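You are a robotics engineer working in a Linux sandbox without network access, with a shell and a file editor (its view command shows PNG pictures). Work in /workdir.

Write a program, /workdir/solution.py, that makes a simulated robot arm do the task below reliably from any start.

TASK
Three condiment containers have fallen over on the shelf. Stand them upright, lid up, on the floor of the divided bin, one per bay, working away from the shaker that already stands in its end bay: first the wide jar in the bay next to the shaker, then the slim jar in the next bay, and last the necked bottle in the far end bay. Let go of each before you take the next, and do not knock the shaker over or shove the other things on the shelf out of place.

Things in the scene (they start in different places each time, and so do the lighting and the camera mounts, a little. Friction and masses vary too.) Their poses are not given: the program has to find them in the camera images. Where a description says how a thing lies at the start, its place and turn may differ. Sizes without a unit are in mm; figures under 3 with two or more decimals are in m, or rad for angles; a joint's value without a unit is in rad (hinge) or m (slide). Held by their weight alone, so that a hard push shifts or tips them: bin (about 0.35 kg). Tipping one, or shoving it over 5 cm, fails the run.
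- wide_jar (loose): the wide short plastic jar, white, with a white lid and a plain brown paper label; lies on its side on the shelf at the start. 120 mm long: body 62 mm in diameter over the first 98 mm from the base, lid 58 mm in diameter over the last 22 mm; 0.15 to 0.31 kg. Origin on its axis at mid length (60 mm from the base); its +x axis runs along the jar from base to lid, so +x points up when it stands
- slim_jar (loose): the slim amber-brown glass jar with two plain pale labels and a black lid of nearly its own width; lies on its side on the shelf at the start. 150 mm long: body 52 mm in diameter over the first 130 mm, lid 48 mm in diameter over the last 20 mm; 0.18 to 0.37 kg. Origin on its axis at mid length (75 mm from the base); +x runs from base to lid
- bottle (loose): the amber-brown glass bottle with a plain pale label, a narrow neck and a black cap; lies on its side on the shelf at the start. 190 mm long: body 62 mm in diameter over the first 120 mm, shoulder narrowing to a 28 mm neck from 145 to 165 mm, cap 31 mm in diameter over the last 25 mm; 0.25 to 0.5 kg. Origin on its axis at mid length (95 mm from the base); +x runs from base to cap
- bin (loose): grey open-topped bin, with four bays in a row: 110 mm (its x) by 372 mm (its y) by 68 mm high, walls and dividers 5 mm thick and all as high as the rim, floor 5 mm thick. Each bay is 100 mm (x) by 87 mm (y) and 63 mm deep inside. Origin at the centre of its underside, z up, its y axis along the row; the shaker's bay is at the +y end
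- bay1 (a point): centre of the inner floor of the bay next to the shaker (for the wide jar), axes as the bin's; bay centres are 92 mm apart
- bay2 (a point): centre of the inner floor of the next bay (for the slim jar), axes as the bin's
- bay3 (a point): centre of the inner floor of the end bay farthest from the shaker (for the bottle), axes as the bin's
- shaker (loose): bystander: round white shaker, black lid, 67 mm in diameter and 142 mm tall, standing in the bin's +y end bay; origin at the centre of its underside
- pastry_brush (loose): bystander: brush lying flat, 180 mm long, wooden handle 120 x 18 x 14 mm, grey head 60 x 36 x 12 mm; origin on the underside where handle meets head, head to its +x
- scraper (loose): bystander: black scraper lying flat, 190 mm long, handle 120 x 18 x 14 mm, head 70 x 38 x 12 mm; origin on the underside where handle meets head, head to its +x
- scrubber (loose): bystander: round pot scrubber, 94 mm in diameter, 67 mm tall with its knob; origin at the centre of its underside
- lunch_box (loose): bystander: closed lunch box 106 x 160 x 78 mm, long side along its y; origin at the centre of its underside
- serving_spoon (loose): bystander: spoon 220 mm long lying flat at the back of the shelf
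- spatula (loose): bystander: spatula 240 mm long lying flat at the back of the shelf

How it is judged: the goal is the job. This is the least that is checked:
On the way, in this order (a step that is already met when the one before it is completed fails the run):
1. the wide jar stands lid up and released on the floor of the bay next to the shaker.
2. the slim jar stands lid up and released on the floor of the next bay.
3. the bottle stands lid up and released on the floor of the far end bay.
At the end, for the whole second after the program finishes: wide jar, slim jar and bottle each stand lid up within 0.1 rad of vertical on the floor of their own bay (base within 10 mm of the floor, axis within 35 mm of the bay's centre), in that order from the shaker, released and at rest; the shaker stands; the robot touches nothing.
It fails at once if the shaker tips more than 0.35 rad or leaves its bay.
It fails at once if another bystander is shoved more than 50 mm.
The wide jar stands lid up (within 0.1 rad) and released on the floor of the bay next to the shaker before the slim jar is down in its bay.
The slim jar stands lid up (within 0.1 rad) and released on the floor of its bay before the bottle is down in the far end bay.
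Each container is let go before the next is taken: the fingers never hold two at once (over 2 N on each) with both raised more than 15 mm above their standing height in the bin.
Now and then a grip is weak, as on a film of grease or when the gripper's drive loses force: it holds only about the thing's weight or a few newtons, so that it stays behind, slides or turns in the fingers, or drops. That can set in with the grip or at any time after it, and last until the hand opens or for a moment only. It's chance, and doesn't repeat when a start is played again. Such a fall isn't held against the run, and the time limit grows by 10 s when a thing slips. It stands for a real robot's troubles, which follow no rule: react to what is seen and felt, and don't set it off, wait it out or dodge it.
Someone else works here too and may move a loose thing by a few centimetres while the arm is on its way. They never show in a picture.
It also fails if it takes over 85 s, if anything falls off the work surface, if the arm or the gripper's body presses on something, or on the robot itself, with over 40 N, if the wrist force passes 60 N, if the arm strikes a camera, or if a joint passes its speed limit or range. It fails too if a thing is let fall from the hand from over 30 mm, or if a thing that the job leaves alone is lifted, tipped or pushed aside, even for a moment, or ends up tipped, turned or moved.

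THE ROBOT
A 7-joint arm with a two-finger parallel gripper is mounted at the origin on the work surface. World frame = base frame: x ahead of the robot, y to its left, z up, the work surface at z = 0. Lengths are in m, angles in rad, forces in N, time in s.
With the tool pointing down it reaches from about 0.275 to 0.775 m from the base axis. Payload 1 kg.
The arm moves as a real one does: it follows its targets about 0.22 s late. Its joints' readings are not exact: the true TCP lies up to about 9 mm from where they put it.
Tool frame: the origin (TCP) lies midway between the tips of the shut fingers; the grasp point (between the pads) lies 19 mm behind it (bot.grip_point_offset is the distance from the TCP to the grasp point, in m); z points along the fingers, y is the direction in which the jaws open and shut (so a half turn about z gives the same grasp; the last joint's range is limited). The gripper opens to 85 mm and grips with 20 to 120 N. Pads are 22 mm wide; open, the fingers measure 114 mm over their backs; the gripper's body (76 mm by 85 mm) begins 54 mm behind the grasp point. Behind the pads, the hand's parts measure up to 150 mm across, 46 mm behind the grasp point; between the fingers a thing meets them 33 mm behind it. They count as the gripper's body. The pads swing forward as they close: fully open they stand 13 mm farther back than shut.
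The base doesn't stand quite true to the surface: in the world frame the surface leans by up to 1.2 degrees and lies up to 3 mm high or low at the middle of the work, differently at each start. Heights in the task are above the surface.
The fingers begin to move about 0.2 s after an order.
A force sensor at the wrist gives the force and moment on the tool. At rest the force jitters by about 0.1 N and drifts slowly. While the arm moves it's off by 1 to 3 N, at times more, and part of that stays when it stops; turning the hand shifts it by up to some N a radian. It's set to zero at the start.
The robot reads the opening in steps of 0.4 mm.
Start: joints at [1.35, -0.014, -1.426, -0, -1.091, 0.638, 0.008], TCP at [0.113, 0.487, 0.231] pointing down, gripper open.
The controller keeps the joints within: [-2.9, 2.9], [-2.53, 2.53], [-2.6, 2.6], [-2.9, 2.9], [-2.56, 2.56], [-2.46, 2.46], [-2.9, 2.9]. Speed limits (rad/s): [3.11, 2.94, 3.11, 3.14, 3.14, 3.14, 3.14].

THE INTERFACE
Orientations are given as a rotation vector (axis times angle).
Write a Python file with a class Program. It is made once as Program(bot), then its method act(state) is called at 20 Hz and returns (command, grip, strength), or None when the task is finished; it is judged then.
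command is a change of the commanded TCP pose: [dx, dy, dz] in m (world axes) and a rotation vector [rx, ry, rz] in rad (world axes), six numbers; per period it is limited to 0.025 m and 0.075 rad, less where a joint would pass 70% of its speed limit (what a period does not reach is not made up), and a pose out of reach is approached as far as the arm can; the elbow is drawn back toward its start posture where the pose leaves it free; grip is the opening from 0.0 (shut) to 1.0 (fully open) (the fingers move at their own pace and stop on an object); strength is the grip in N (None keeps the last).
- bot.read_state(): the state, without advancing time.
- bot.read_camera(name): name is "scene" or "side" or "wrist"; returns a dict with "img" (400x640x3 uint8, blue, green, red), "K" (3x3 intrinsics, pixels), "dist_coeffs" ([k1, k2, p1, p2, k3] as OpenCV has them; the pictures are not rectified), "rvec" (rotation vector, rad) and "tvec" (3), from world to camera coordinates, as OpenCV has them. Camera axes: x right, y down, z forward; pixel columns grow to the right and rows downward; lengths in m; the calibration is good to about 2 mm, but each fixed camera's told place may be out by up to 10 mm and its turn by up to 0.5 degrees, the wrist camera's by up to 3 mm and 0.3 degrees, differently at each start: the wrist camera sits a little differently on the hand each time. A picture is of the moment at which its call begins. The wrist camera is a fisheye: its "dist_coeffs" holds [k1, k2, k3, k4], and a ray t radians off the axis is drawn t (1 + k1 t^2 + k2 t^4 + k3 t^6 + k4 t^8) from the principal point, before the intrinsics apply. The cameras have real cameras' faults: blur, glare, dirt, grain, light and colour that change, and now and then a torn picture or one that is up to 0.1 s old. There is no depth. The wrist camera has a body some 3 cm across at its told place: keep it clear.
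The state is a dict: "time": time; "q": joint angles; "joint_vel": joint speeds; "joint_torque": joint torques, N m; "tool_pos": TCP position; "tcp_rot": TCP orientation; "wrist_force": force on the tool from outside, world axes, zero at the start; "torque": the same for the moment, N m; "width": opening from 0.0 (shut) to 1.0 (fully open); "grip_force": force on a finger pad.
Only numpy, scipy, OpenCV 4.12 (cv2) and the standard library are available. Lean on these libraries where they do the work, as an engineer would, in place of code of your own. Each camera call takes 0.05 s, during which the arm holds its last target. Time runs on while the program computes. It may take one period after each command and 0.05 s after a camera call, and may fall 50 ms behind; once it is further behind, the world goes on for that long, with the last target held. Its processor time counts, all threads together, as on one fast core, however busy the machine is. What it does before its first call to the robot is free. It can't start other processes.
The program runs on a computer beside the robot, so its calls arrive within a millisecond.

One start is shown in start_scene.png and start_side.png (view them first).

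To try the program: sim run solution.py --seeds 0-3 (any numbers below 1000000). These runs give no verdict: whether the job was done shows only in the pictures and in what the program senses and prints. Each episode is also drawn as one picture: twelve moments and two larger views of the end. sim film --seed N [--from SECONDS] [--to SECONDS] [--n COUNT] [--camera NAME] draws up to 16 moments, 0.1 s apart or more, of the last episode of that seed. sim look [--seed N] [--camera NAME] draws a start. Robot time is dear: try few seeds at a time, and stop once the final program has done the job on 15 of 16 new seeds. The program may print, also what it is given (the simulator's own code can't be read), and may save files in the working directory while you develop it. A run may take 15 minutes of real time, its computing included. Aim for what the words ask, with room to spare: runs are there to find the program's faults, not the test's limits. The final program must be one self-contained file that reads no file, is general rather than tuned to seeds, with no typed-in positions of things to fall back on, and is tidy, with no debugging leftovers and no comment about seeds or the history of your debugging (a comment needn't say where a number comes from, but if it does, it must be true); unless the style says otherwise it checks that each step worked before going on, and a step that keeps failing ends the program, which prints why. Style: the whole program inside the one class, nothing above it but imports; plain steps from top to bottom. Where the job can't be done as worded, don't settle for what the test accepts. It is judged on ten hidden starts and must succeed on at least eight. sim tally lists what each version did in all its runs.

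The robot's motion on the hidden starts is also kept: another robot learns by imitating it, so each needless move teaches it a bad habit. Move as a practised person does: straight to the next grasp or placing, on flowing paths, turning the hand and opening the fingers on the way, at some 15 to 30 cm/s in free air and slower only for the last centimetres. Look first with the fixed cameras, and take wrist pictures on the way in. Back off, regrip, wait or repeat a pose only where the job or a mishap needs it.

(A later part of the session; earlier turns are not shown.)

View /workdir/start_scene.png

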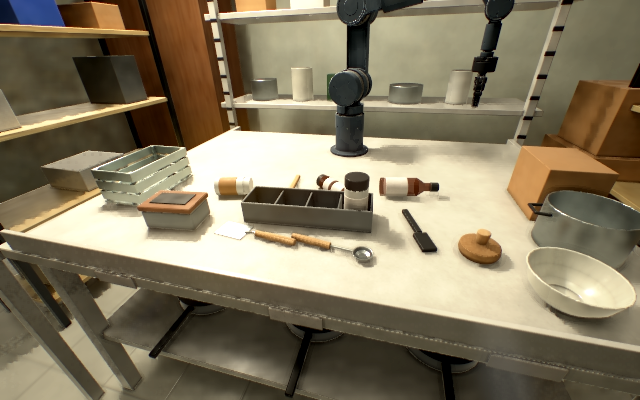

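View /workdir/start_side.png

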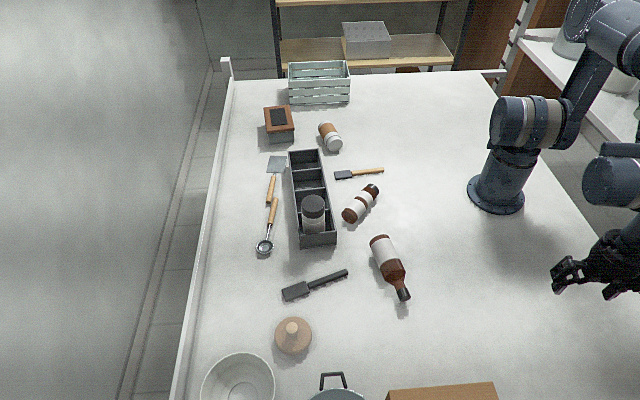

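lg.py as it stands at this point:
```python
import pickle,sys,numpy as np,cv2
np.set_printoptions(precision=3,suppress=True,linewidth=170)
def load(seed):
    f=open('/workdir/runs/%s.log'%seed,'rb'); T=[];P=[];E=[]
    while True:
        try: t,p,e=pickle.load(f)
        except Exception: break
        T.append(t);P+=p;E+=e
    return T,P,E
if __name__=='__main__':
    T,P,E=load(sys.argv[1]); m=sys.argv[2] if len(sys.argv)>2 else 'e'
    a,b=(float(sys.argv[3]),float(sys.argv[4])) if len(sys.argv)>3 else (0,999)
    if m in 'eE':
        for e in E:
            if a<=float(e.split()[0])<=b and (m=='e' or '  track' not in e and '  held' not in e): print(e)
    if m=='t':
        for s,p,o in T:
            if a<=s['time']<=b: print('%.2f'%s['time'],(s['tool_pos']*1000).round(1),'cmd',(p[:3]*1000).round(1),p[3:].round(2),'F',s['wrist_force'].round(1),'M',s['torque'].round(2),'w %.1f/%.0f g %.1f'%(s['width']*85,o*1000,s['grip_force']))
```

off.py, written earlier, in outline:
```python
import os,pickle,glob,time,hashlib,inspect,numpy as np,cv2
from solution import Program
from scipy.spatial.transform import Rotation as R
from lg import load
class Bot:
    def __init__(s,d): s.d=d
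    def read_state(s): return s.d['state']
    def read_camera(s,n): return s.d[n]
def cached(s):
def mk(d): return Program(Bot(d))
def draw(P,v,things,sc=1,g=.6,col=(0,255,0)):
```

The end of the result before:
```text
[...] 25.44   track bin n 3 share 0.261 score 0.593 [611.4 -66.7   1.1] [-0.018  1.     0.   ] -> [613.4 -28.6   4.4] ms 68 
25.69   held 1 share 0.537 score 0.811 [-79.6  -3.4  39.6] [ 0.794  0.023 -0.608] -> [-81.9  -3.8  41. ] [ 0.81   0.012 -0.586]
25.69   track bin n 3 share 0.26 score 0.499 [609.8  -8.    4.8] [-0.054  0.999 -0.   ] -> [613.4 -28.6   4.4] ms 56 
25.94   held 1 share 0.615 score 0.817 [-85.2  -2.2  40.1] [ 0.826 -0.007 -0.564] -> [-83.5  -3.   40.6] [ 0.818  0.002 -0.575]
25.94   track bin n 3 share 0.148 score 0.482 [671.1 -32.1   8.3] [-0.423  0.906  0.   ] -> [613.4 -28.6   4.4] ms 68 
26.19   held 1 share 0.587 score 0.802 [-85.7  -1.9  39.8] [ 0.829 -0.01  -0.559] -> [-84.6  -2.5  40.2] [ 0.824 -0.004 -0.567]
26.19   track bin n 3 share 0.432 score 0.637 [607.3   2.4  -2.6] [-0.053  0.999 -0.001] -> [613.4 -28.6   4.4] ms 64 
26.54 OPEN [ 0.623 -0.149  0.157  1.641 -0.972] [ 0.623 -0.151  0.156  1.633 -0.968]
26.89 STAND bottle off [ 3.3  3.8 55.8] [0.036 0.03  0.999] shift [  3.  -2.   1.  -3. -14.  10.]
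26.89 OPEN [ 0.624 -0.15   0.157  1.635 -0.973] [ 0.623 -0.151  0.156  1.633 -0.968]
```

```bash
cd /workdir; python3 off.py 1 7 10; cp m.png m1.png; python3 off.py 1 24 26.3; cp m.png m2.png;  python3 off.py 1 2 6.5;  python3 lg.py 1 t 5.8 7.5; python3 lg.py 1 t 9.6 11.5; python3 lg.py 1 t 26 27
```

View /workdir/m1.png

View /workdir/m2.png

View /workdir/m.png

```text
5.84 [505.2 339.9  46.5] cmd [497.3 332.3  32.6] [0.83 0.55] F [-0.2  1.   0.9] M [ 0.28 -0.23 -0.  ] w 84.9/85 g 0.0
5.89 [503.6 338.5  43.6] cmd [496.3 331.2  30.4] [0.83 0.55] F [-1.   1.2  0.2] M [ 0.28 -0.23  0.01] w 84.9/85 g 0.0
5.94 [502.1 337.1  41.1] cmd [495.3 330.3  28.2] [0.83 0.55] F [-1.1  1.1  0.8] M [ 0.26 -0.23  0.01] w 84.9/85 g 0.0
5.99 [500.6 335.9  39. ] cmd [494.4 329.4  26.2] [0.83 0.55] F [-1.9  0.3  1.1] M [ 0.25 -0.23  0.01] w 84.9/85 g 0.0
6.04 [499.3 334.7  36.8] cmd [493.6 328.5  24.3] [0.83 0.55] F [-0.5  0.4  1.6] M [ 0.28 -0.23  0.  ] w 84.9/85 g 0.0
6.09 [498.1 333.7  34.6] cmd [492.9 327.7  22.6] [0.83 0.55] F [-0.4  1.4  1.3] M [ 0.27 -0.23  0.01] w 84.9/85 g 0.0
6.14 [497.  332.7  32.4] cmd [492.2 327.   21. ] [0.83 0.55] F [-0.5  1.5  1.3] M [ 0.27 -0.21  0.01] w 84.9/85 g 0.0
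6.19 [495.9 331.7  30.2] cmd [491.6 326.4  19.7] [0.83 0.55] F [-0.7  1.8  1. ] M [ 0.26 -0.23  0.01] w 84.9/85 g 0.0
6.24 [494.9 330.8  28.1] cmd [491.2 326.   18.7] [0.83 0.55] F [-0.9  1.6  1.7] M [ 0.26 -0.22  0.01] w 84.9/85 g 0.0
6.29 [493.9 330.   26. ] cmd [490.9 325.7  18. ] [0.83 0.55] F [-0.4  1.   0.9] M [ 0.28 -0.23  0.01] w 84.9/85 g 0.0
6.34 [493.1 329.3  24.2] cmd [490.7 325.5  17.5] [0.83 0.55] F [-1.5  1.2  0.5] M [ 0.25 -0.23  0.01] w 84.9/85 g 0.0
6.39 [492.3 328.6  22.6] cmd [490.6 325.4  17.4] [0.83 0.55] F [-1.1  1.5  1.1] M [ 0.29 -0.21  0.02] w 84.9/85 g 0.0
6.44 [491.8 327.9  21.3] cmd [490.6 325.4  17.4] [0.83 0.55] F [-0.4  1.3  0.9] M [ 0.26 -0.23  0.02] w 84.9/0 g 0.0
6.49 [491.4 327.3  20.3] cmd [490.6 325.4  17.4] [0.83 0.55] F [-0.5  0.7  0.5] M [ 0.26 -0.21 -0.01] w 84.9/0 g 0.0
6.54 [491.2 326.7  19.6] cmd [490.6 325.4  17.4] [0.83 0.55] F [-0.6  1.2  1. ] M [ 0.27 -0.26  0.03] w 84.9/0 g 0.0
6.59 [491.2 326.2  19.1] cmd [490.6 325.4  17.4] [0.83 0.55] F [-0.4  1.   0.9] M [ 0.27 -0.23  0.01] w 84.9/0 g 0.0
6.64 [491.2 325.9  18.8] cmd [490.6 325.4  17.4] [0.83 0.55] F [-0.5  0.9  1.2] M [ 0.26 -0.23  0.02] w 84.9/0 g 0.0
6.69 [491.1 325.7  18.6] cmd [490.6 325.4  17.4] [0.83 0.55] F [-0.6  1.   1.6] M [ 0.27 -0.25  0.  ] w 79.6/0 g 0.0
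6.74 [491.1 325.5  18.5] cmd [490.6 325.4  17.4] [0.83 0.55] F [-0.4  0.9  1.4] M [ 0.28 -0.24  0.  ] w 72.8/0 g 0.0
6.79 [491.1 325.4  18.5] cmd [490.6 325.4  17.4] [0.83 0.55] F [1.  0.8 2.9] M [ 0.04 -0.59  0.3 ] w 66.0/0 g 1.6
6.84 [490.9 325.2  18.7] cmd [490.6 325.4  17.8] [0.83 0.55] F [-3.1 -1.5 14.7] M [-1.04  0.94 -0.02] w 59.6/0 g 46.9
6.89 [491.2 325.4  18.9] cmd [490.6 325.4  18.8] [0.83 0.55] F [0.1 1.2 0.1] M [ 0.37 -0.31  0.01] w 59.2/0 g 48.4
6.94 [491.1 325.3  18.9] cmd [490.6 325.4  20.8] [0.83 0.55] F [0.4 2.1 3.4] M [ 0.2  -0.21  0.03] w 59.2/0 g 48.6
6.99 [491.  325.3  18.8] cmd [490.6 325.4  24.3] [0.83 0.55] F [1.1 1.7 5. ] M [ 0.03 -0.2   0.1 ] w 59.2/0 g 48.9
7.04 [490.9 325.4  18.9] cmd [490.7 325.4  29.3] [0.83 0.55] F [-0.1  1.2  0.1] M [ 0.31 -0.31  0.03] w 59.2/0 g 48.5
7.09 [490.7 325.6  19.1] cmd [490.8 325.2  35.7] [0.83 0.55] F [-0.6  1.  -0.6] M [ 0.39 -0.35  0.01] w 59.2/0 g 48.5
7.14 [491.  325.9  19.9] cmd [491.  324.6  43.4] [0.83 0.55] F [-0.7  1.4 -0.9] M [ 0.44 -0.37  0.  ] w 59.2/0 g 48.6
7.19 [491.3 326.1  21.7] cmd [491.6 323.4  52.4] [0.84 0.54] F [-1.1  1.5 -1.6] M [ 0.45 -0.42 -0.  ] w 59.2/0 g 48.6
7.24 [491.  326.   25.2] cmd [492.6 321.3  62.6] [0.84 0.53] F [-0.8  0.5 -2.2] M [ 0.44 -0.38  0.01] w 59.2/0 g 48.6
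7.29 [490.7 325.6  30.3] cmd [495.8 314.3  85.4] [0.85 0.48] F [-0.9 -0.6 -1.9] M [ 0.45 -0.39 -0.  ] w 59.2/0 g 48.6
7.39 [491.7 325.2  44.6] cmd [498.  309.8  97.5] [0.86 0.45] F [-1.   0.1 -1. ] M [ 0.42 -0.38  0.01] w 59.2/0 g 48.6
7.44 [491.7 324.1  52.9] cmd [500.3 304.8 109.7] [0.87 0.42] F [-1.   2.   0.2] M [ 0.44 -0.33 -0.01] w 59.2/0 g 48.6
7.49 [492.5 322.4  61.9] cmd [502.9 299.3 121.7] [0.88 0.39] F [-0.4  0.6 -0.2] M [ 0.46 -0.35 -0.01] w 59.2/0 g 48.6
9.64 [614.4  66.1 172.9] cmd [618.   62.8 135.6] [ 1.33 -0.99] F [-0.9 -2.3 -6.8] M [-0.86  0.24  0.01] w 59.2/0 g 48.8
9.69 [614.8  65.6 166.7] cmd [618.   62.8 130.7] [ 1.33 -0.99] F [ 0.4 -1.3 -5.4] M [-0.79  0.23  0.04] w 59.2/0 g 48.8
9.74 [616.   64.9 160.3] cmd [618.   62.8 126.2] [ 1.33 -0.99] F [ 0.3 -1.8 -5.1] M [-0.8   0.2   0.01] w 59.2/0 g 48.8
9.79 [617.2  64.  153.8] cmd [618.   62.8 118. ] [ 1.33 -0.99] F [-0.3 -2.7 -4.6] M [-0.82  0.21  0.01] w 59.2/0 g 48.8
9.89 [618.6  62.8 142.1] cmd [618.1  62.8 114.2] [ 1.33 -0.99] F [-0.2 -2.1 -6.3] M [-0.85  0.23  0.02] w 59.2/0 g 48.8
9.94 [619.1  62.4 137.4] cmd [618.1  62.8 110.8] [ 1.33 -0.99] F [-0.4 -1.6 -6.6] M [-0.8   0.23  0.02] w 59.2/0 g 48.8
9.99 [619.6  61.9 132.7] cmd [618.1  62.8 107.6] [ 1.33 -0.99] F [-0.3 -1.4 -6.7] M [-0.81  0.21 -0.  ] w 59.2/0 g 48.8
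10.04 [619.7  61.6 127.9] cmd [618.1  62.8 104.7] [ 1.33 -0.99] F [ 0.9 -1.9 -5.5] M [-0.8   0.22 -0.03] w 59.2/0 g 48.8
10.09 [619.5  61.5 123.1] cmd [618.1  62.8 101.9] [ 1.33 -0.99] F [ 0.7 -1.5 -6.1] M [-0.82  0.23  0.01] w 59.2/0 g 48.8
10.14 [619.2  61.6 118.5] cmd [618.1  62.8  99.3] [ 1.33 -0.99] F [ 0.5 -2.4 -5.4] M [-0.82  0.22  0.02] w 59.2/0 g 48.8
10.19 [618.9  61.5 114.3] cmd [618.1  62.8  96.9] [ 1.33 -0.99] F [-0.2 -0.8 -5.2] M [-0.83  0.23  0.  ] w 59.2/0 g 48.8
10.24 [618.7  61.7 110.6] cmd [618.1  62.8  94.7] [ 1.33 -0.99] F [-0.3 -1.8 -5.3] M [-0.82  0.24 -0.  ] w 59.2/0 g 48.8
10.29 [618.6  61.9 107.3] cmd [618.1  62.8  92.6] [ 1.33 -0.99] F [ 0.9 -2.4 -5.8] M [-0.82  0.22  0.02] w 59.2/0 g 48.8
10.34 [618.5  62.2 104.3] cmd [618.1  62.8  90.7] [ 1.33 -0.99] F [ 0.4 -2.2 -5.9] M [-0.8   0.22  0.  ] w 59.2/0 g 48.8
10.39 [618.5  62.4 101.6] cmd [618.1  62.8  89.1] [ 1.33 -0.99] F [-0.2 -1.6 -6.1] M [-0.81  0.21  0.01] w 59.2/0 g 48.8
10.44 [618.4  62.6  99. ] cmd [618.1  62.8  87.7] [ 1.33 -0.99] F [-0.4 -1.6 -5. ] M [-0.83  0.21  0.02] w 59.2/0 g 48.8
10.49 [618.4  62.7  96.7] cmd [618.1  62.8  86.8] [ 1.33 -0.99] F [ 0.2 -1.8 -6.2] M [-0.8   0.21  0.  ] w 59.2/0 g 48.8
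10.54 [618.3  62.9  94.4] cmd [618.1  62.8  86.2] [ 1.33 -0.99] F [-0.6 -1.8 -6.6] M [-0.81  0.24  0.02] w 59.2/0 g 48.8
10.59 [618.2  62.9  92.5] cmd [618.1  62.8  85.9] [ 1.33 -0.99] F [ 0.1 -1.5 -6.4] M [-0.83  0.22  0.01] w 59.2/0 g 48.8
10.64 [618.1  63.   90.8] cmd [618.1  62.8  85.8] [ 1.33 -0.99] F [-0.2 -2.  -6.5] M [-0.81  0.22  0.01] w 59.2/0 g 48.8
10.69 [618.   63.1  89.4] cmd [618.1  62.8  85.1] [ 1.33 -0.99] F [-0.5 -2.1 -6.2] M [-0.8   0.22  0.01] w 59.2/0 g 48.8
10.74 [618.   63.1  88.3] cmd [618.1  62.8  84.4] [ 1.33 -0.99] F [-0.2 -1.5 -6.2] M [-0.82  0.23  0.  ] w 59.2/0 g 48.8
10.79 [617.9  63.   87.5] cmd [618.1  62.8  83.7] [ 1.33 -0.99] F [-0.4 -1.2 -5.9] M [-0.83  0.21 -0.01] w 59.2/0 g 48.8
10.84 [617.9  63.1  86.7] cmd [618.1  62.8  83. ] [ 1.33 -0.99] F [-0.6 -1.3 -5.7] M [-0.82  0.22 -0.02] w 59.2/0 g 48.8
10.89 [618.  63.  86.] cmd [618.1  62.8  82.3] [ 1.33 -0.99] F [-0.2 -1.3 -6.1] M [-0.8   0.21  0.01] w 59.2/0 g 48.8
10.94 [617.9  63.   85.3] cmd [618.1  62.8  81.6] [ 1.33 -0.99] F [-0.2 -1.1 -5.4] M [-0.82  0.22  0.01] w 59.2/0 g 48.8
10.99 [618.1  63.2  85. ] cmd [618.1  62.8  85. ] [ 1.33 -0.99] F [-0.6 -4.1  2.6] M [0.16 0.14 0.04] w 59.2/0 g 49.4
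11.04 [618.3  63.6  85. ] cmd [618.1  62.8  85. ] [ 1.33 -0.99] F [-1.4 -4.9  5.4] M [0.5  0.12 0.05] w 59.2/84 g 49.6
11.09 [618.4  63.8  85. ] cmd [618.1  62.8  85. ] [ 1.33 -0.99] F [-2.  -5.7  7.7] M [0.71 0.21 0.16] w 59.2/84 g 49.8
11.14 [618.4  63.8  85. ] cmd [618.1  62.8  85. ] [ 1.33 -0.99] F [-1.3 -5.2  6.3] M [0.54 0.16 0.13] w 59.2/84 g 49.8
11.19 [618.4  63.9  85. ] cmd [618.1  62.8  85. ] [ 1.33 -0.99] F [-1.2 -5.4  6.9] M [0.56 0.09 0.04] w 59.2/84 g 49.8
11.24 [618.4  63.9  85. ] cmd [618.1  62.8  85. ] [ 1.33 -0.99] F [-0.8 -5.7  7.2] M [ 0.6  -0.01 -0.02] w 59.2/84 g 49.8
11.29 [618.8  63.7  84.7] cmd [618.1  62.8  85. ] [ 1.33 -0.99] F [ 0.4 -1.9 -3.6] M [-0.55  0.14 -0.03] w 65.3/84 g 0.0
11.34 [618.8  63.7  84.6] cmd [618.1  62.8  85. ] [ 1.33 -0.99] F [-0.2 -1.3 -4.3] M [-0.57  0.15 -0.01] w 72.0/84 g 0.0
11.39 [618.4  64.   84.7] cmd [618.   62.4  85.3] [ 1.33 -0.99] F [ 0.1 -1.6 -4.8] M [-0.56  0.17 -0.01] w 78.8/84 g 0.0
26.04 [ 610.6 -146.4  204.3] cmd [ 623.5 -151.4  170.4] [ 1.63 -0.96] F [ 2.5 -1.  -7.1] M [-1.08 -0.09 -0.04] w 59.6/0 g 49.3
26.09 [ 613.9 -148.2  198.9] cmd [ 623.5 -151.4  164.4] [ 1.63 -0.96] F [ 3.8 -0.8 -7.4] M [-1.04 -0.05 -0.02] w 59.6/0 g 49.3
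26.14 [ 616.6 -149.4  193.4] cmd [ 623.5 -151.4  158.7] [ 1.63 -0.96] F [ 1.6 -2.3 -7.9] M [-1.06 -0.06 -0.02] w 59.6/0 g 49.3
26.19 [ 618.7 -150.4  187.4] cmd [ 623.3 -151.4  148.7] [ 1.63 -0.96] F [ 1.7 -0.9 -7.6] M [-1.06 -0.06 -0.02] w 59.6/0 g 49.3
26.29 [ 621.1 -151.2  175.3] cmd [ 623.2 -151.4  144.3] [ 1.63 -0.97] F [ 1.7 -0.8 -8.4] M [-1.1  -0.05 -0.01] w 59.6/0 g 49.3
26.34 [ 621.8 -151.2  170. ] cmd [ 623.1 -151.4  140. ] [ 1.63 -0.97] F [ 1.6 -0.  -8.1] M [-1.08 -0.03  0.  ] w 59.6/0 g 49.3
26.39 [ 622.5 -151.3  164.9] cmd [ 623.1 -151.4  136. ] [ 1.63 -0.97] F [ 0.6 -0.9 -8.4] M [-1.07 -0.05 -0.03] w 59.6/0 g 49.3
26.44 [ 623.  -151.4  160. ] cmd [ 623.1 -151.4  132.2] [ 1.63 -0.97] F [ 1.1 -0.4 -8.2] M [-1.1  -0.03 -0.02] w 59.6/0 g 49.3
26.49 [ 623.  -150.2  158. ] cmd [ 623.1 -151.4  156.2] [ 1.63 -0.97] F [ 4.6  0.1 34.4] M [ 4.56  0.5  -0.5 ] w 59.6/0 g 51.3
26.54 [ 623.2 -148.7  157.4] cmd [ 623.1 -151.4  156.2] [ 1.63 -0.97] F [ 5.4  0.2 43.6] M [ 6.03  0.37 -0.7 ] w 59.6/84 g 52.3
26.59 [ 623.3 -148.   157. ] cmd [ 623.1 -151.4  156.2] [ 1.63 -0.97] F [ 4.   0.7 40.6] M [ 5.28  0.66 -0.42] w 59.6/84 g 52.0
26.64 [ 623.4 -148.2  157.1] cmd [ 623.1 -151.4  156.2] [ 1.63 -0.97] F [ 4.2 -0.4 36.9] M [ 4.66  0.64 -0.38] w 59.6/84 g 51.8
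26.69 [ 623.3 -148.7  157.3] cmd [ 623.1 -151.4  156.2] [ 1.63 -0.97] F [ 3.9 -0.9 30.2] M [ 3.73  0.39 -0.41] w 59.6/84 g 51.5
26.74 [ 623.5 -149.   157.3] cmd [ 623.1 -151.4  156.2] [ 1.63 -0.97] F [ 5.  -0.9 25.7] M [ 3.24  0.17 -0.48] w 59.6/84 g 51.2
26.79 [ 623.6 -149.5  156.7] cmd [ 623.1 -151.4  156.2] [ 1.63 -0.97] F [ 0.6 -0.4 -5.3] M [-0.67  0.    0.01] w 65.3/84 g 0.0
26.84 [ 623.8 -149.8  156.5] cmd [ 623.1 -151.4  156.2] [ 1.63 -0.97] F [ 0.7 -0.5 -5.5] M [-0.66 -0.   -0.01] w 72.0/84 g 0.0
26.89 [ 624.  -150.   156.6] cmd [ 623.1 -151.8  156.5] [ 1.63 -0.97] F [ 0.8 -0.5 -4. ] M [-0.6  -0.01 -0.02] w 78.8/84 g 0.0
```

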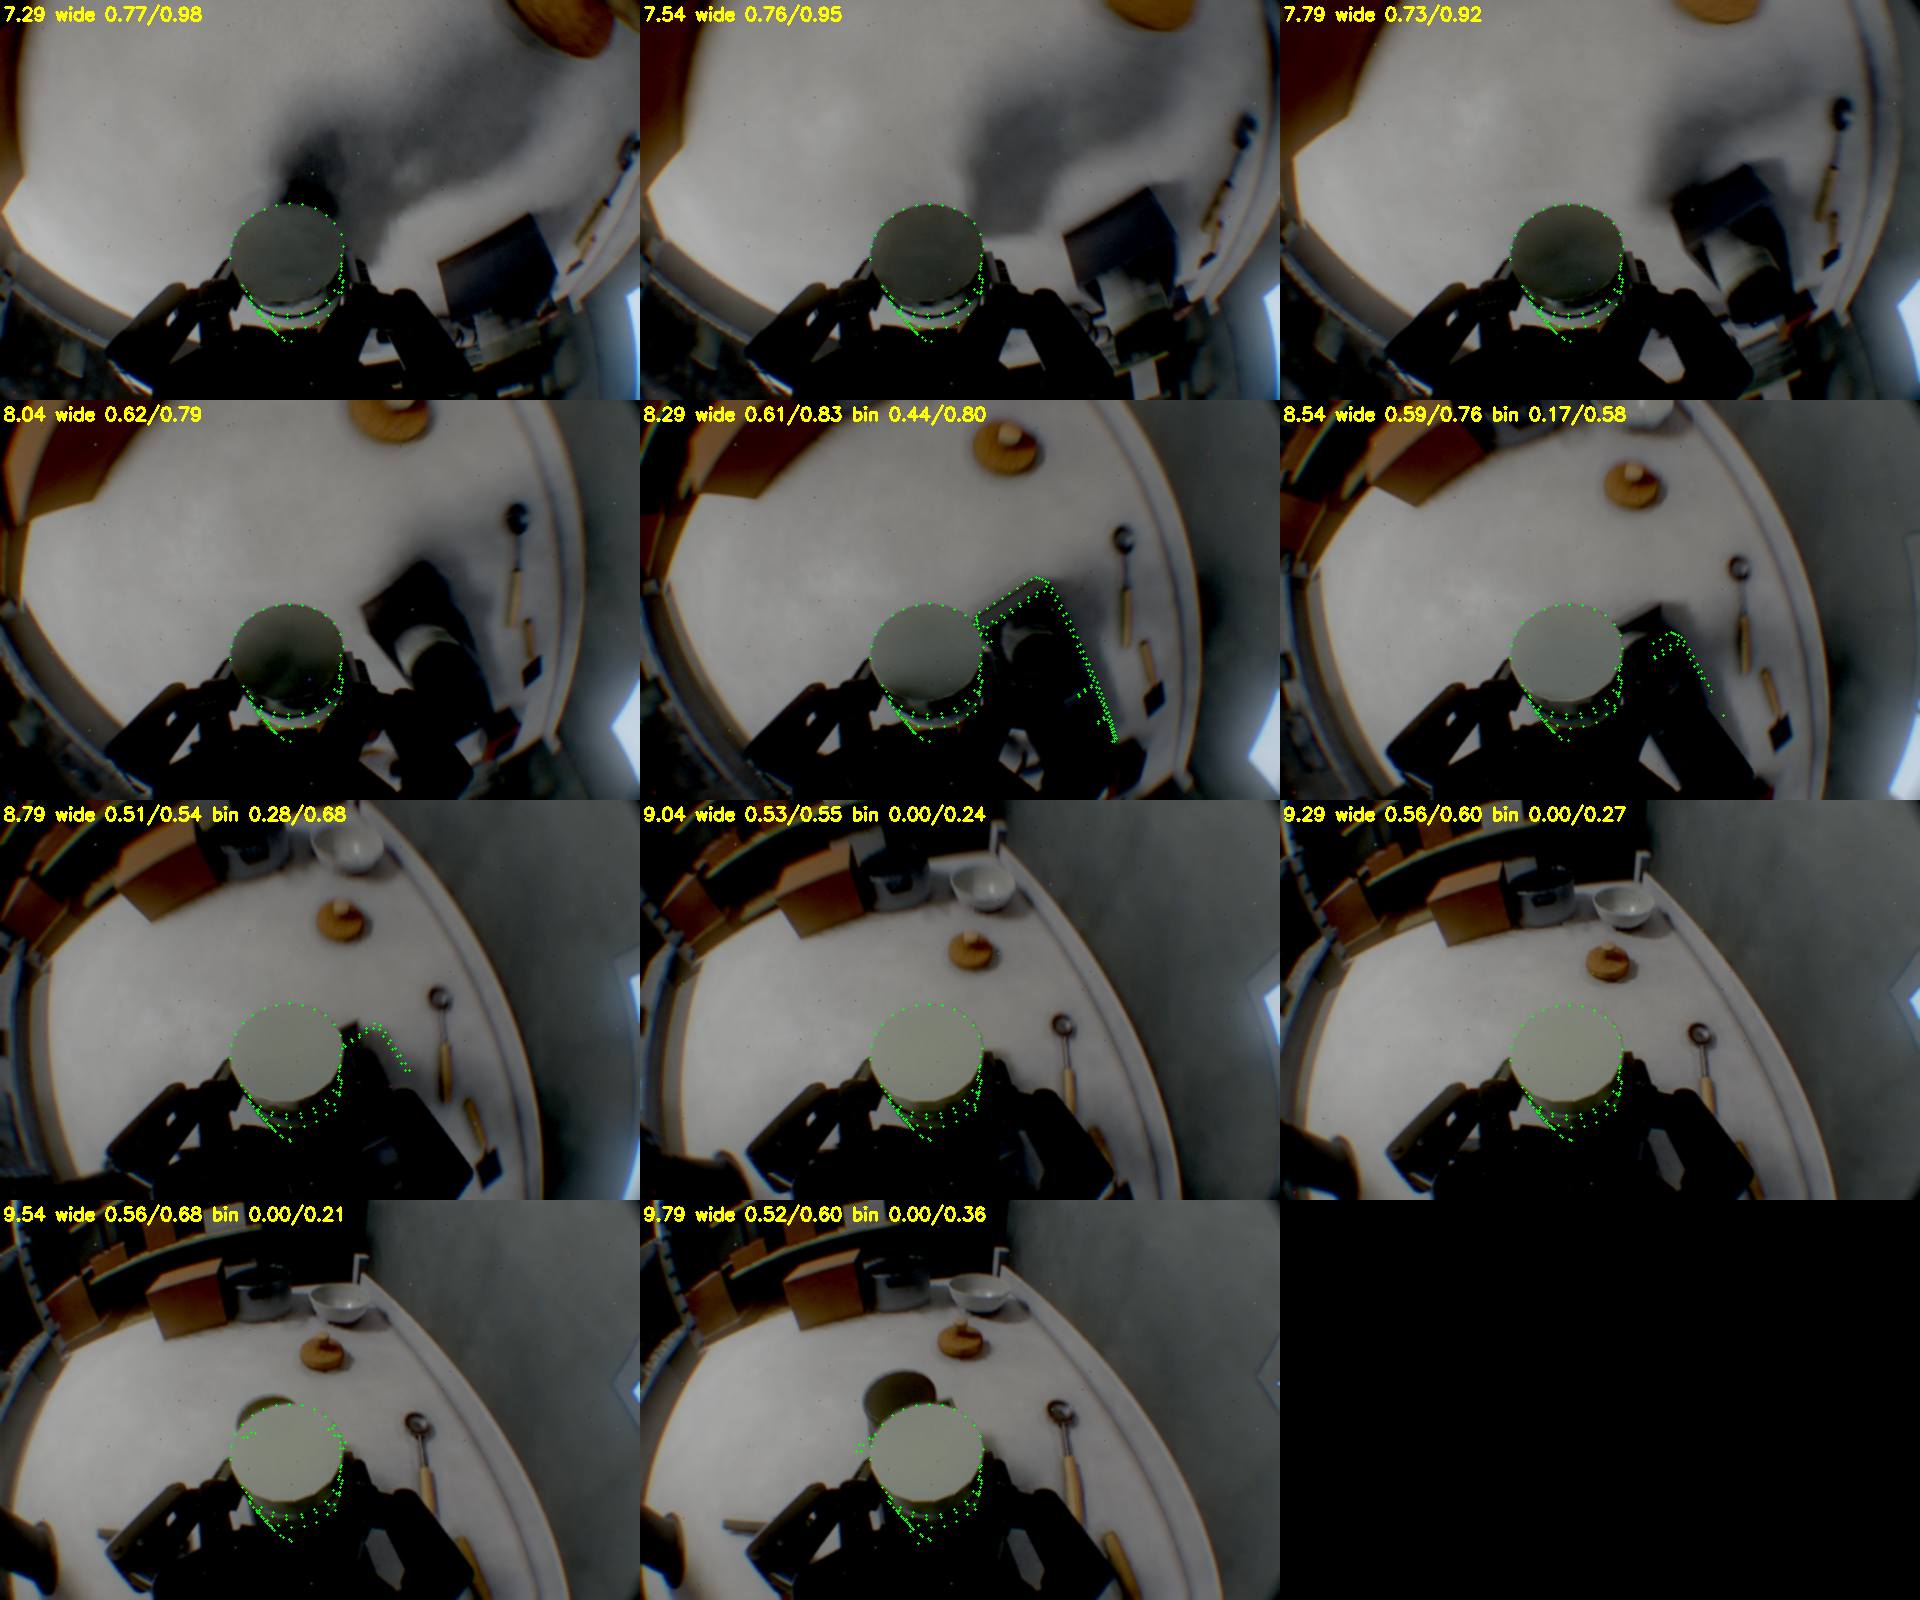

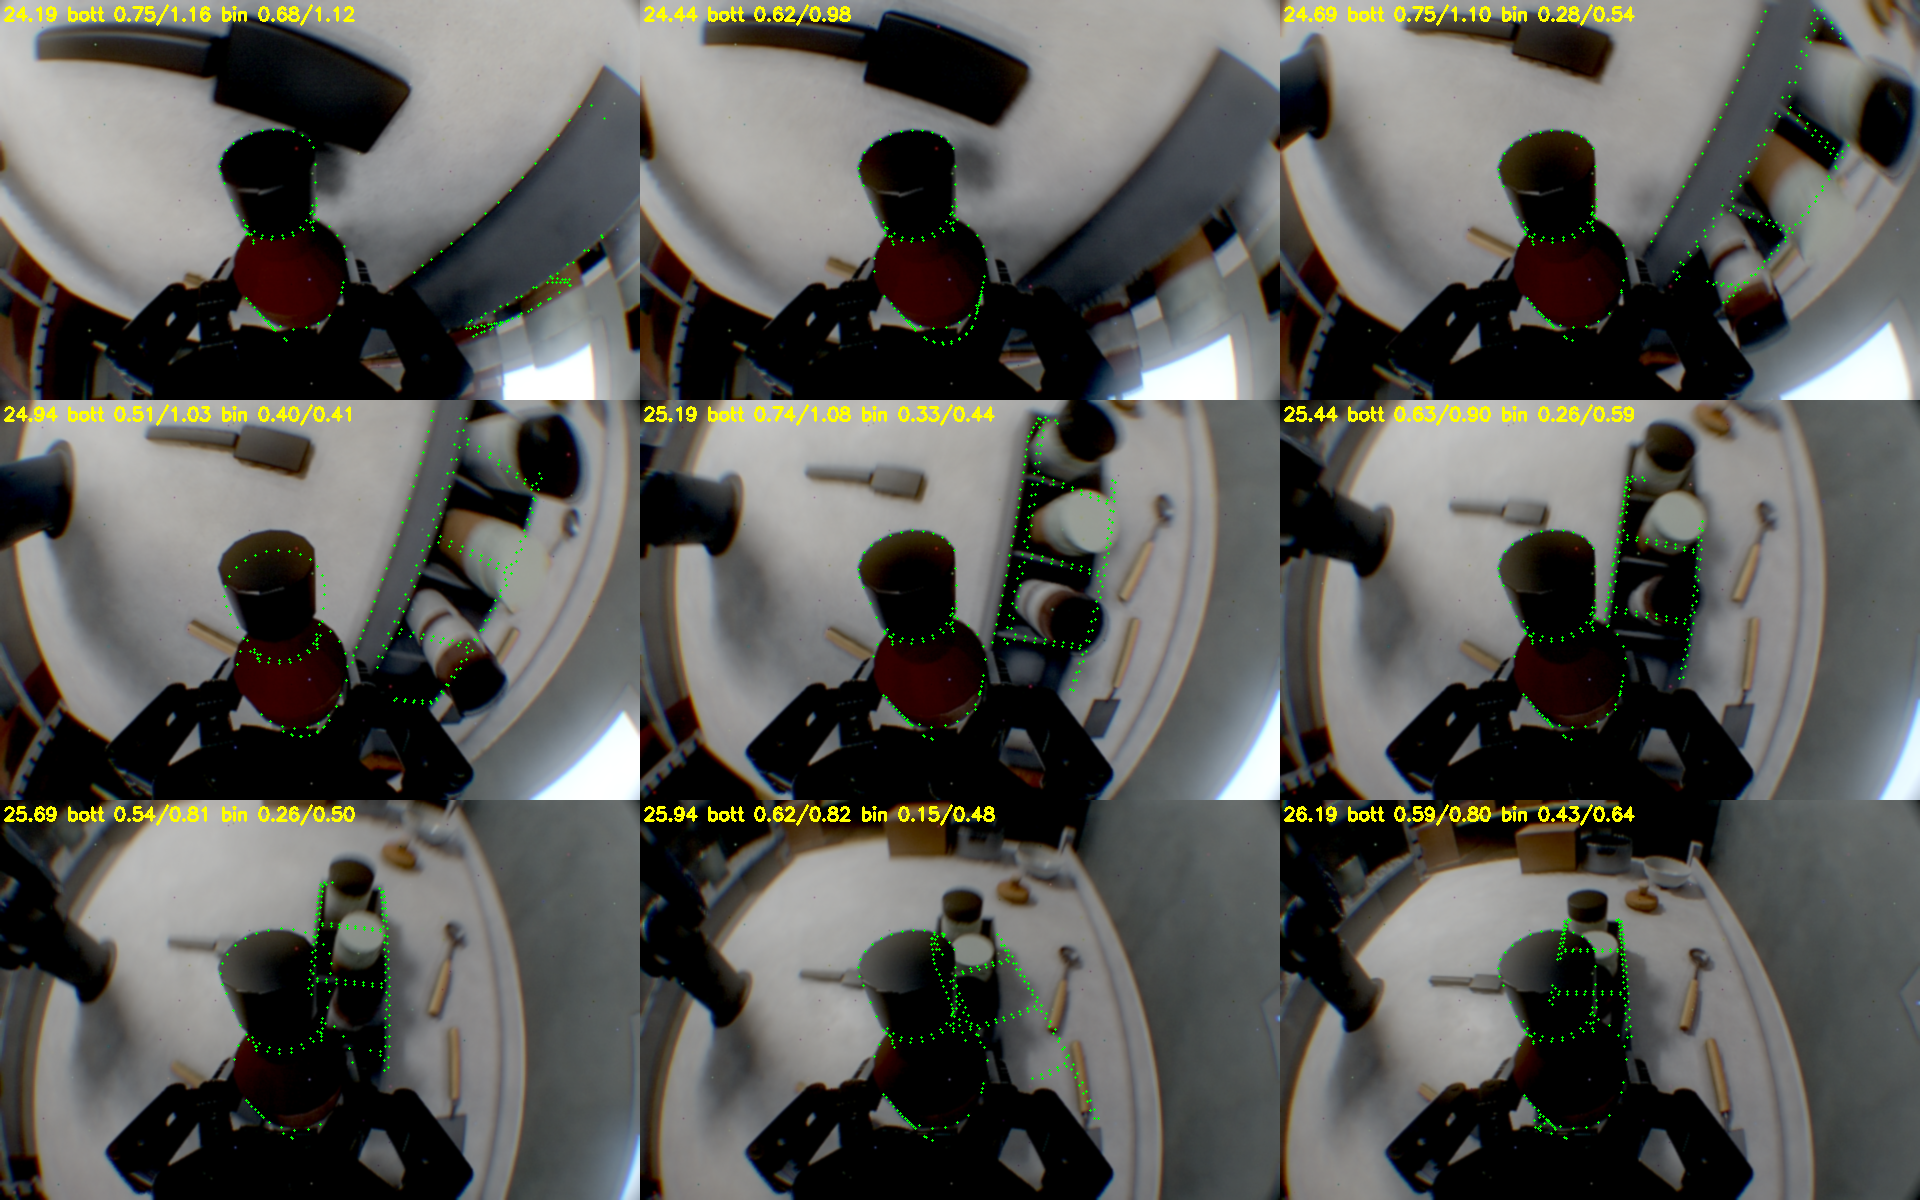

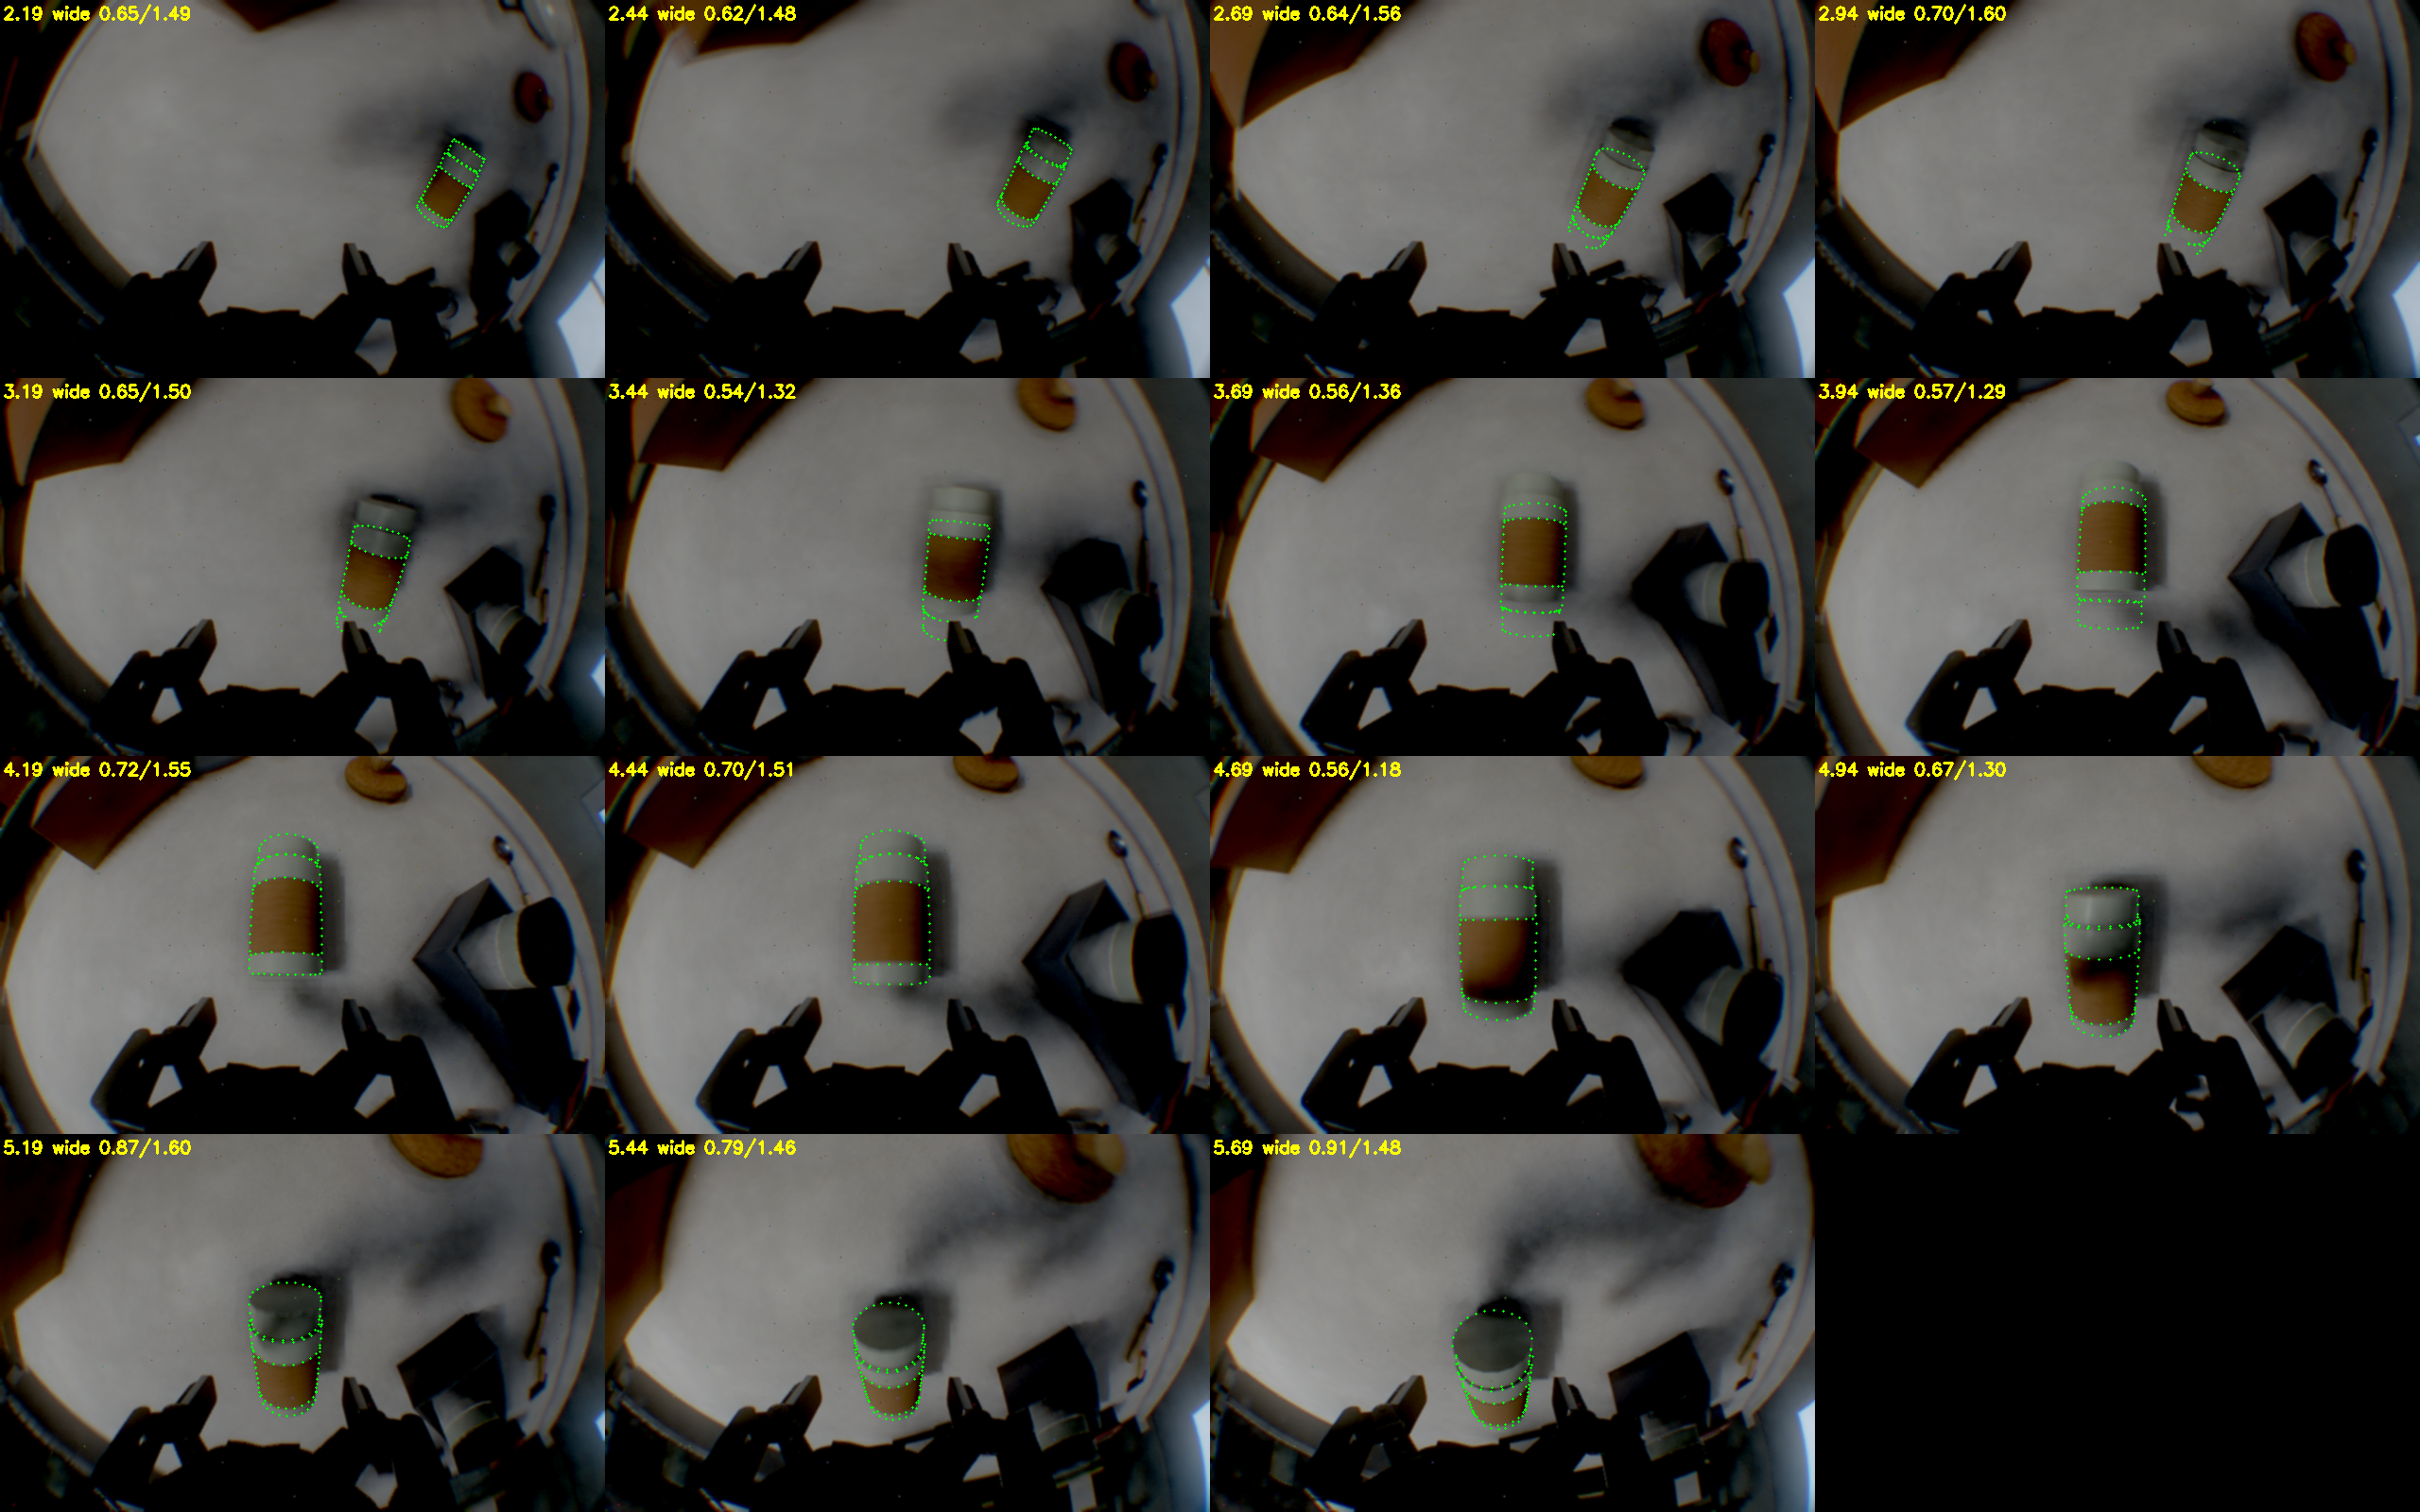

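```bash
cd /workdir; cat > lat.py <<'E'
from off import *
import sys
T,pics,E=load(sys.argv[1]); P=mk({'state':T[0][0]})
def lid2(P,view,jar):
    eye=(view.eye-jar.pos)@jar.rot
    turns=np.arctan2(eye[1],eye[0])+np.linspace(-.7,.7,15)*np.arccos(min(1,jar.radius/np.hypot(*eye[:2])))
    ring=.030*np.c_[np.cos(turns),np.sin(turns),0*turns]
    b=np.arange(.035,.083,.001); h=.044+np.r_[b,-b]
    pts=(ring[:,None]+h[:,None]*P.UP)@jar.rot.T+jar.pos
    seen=np.log(P.sample(view.image,P.project(view,pts))).reshape(15,2,-1,3)
    d=np.abs(seen[:,:,4:-4]*2-seen[:,:,:-8]*0-seen[:,:,2:-6]-seen[:,:,6:-2]).mean((0,3))
    return d
for tau in (0,.01,.02,.03,.04,.05):
    res={}
    for p in pics:
        if p['cam']!='wrist': continue
        for t,a,b in ((P.wide,4.1,6),(P.slim,13.3,14.5),(P.bottle,19.6,23)):
            if a<p['state']['time']<b:
                v=replay(P,p); s=p['state']; tw=P.kinematics(np.array([s['q']]))[2][0]@s['joint_vel']
                Rb=R.from_rotvec(-tau*tw[3:]).as_matrix(); v.eye=s['tool_pos']-tau*tw[:3]+Rb@(v.eye-s['tool_pos']); v.rot=v.rot@Rb.T
                for k in range(2): sh=P.fit(t,[v],P.others(t),(.01,.01,.01,.01,.01,.1))
                res.setdefault(t.name,[]).append(P.centre(t))
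    print(tau,{k:(np.std(v,0)*1000).round(1).tolist() for k,v in res.items()})
E
python3 lat.py 1
```

```text
0 {'wide jar': [1.0, 0.6, 1.4], 'slim jar': [1.3, 2.2, 3.0], 'bottle': [4.6, 2.8, 6.0]}
0.01 {'wide jar': [0.9, 0.8, 1.4], 'slim jar': [1.5, 1.5, 3.8], 'bottle': [4.4, 2.9, 6.2]}
0.02 {'wide jar': [1.0, 1.1, 1.5], 'slim jar': [1.7, 0.9, 4.5], 'bottle': [4.2, 3.0, 6.2]}
0.03 {'wide jar': [1.1, 1.4, 1.8], 'slim jar': [1.9, 1.0, 5.3], 'bottle': [4.2, 3.3, 6.4]}
0.04 {'wide jar': [1.3, 1.7, 2.1], 'slim jar': [2.1, 1.8, 5.9], 'bottle': [4.3, 3.6, 6.7]}
0.05 {'wide jar': [1.6, 2.0, 2.4], 'slim jar': [2.3, 2.7, 6.6], 'bottle': [4.4, 3.9, 7.0]}
```

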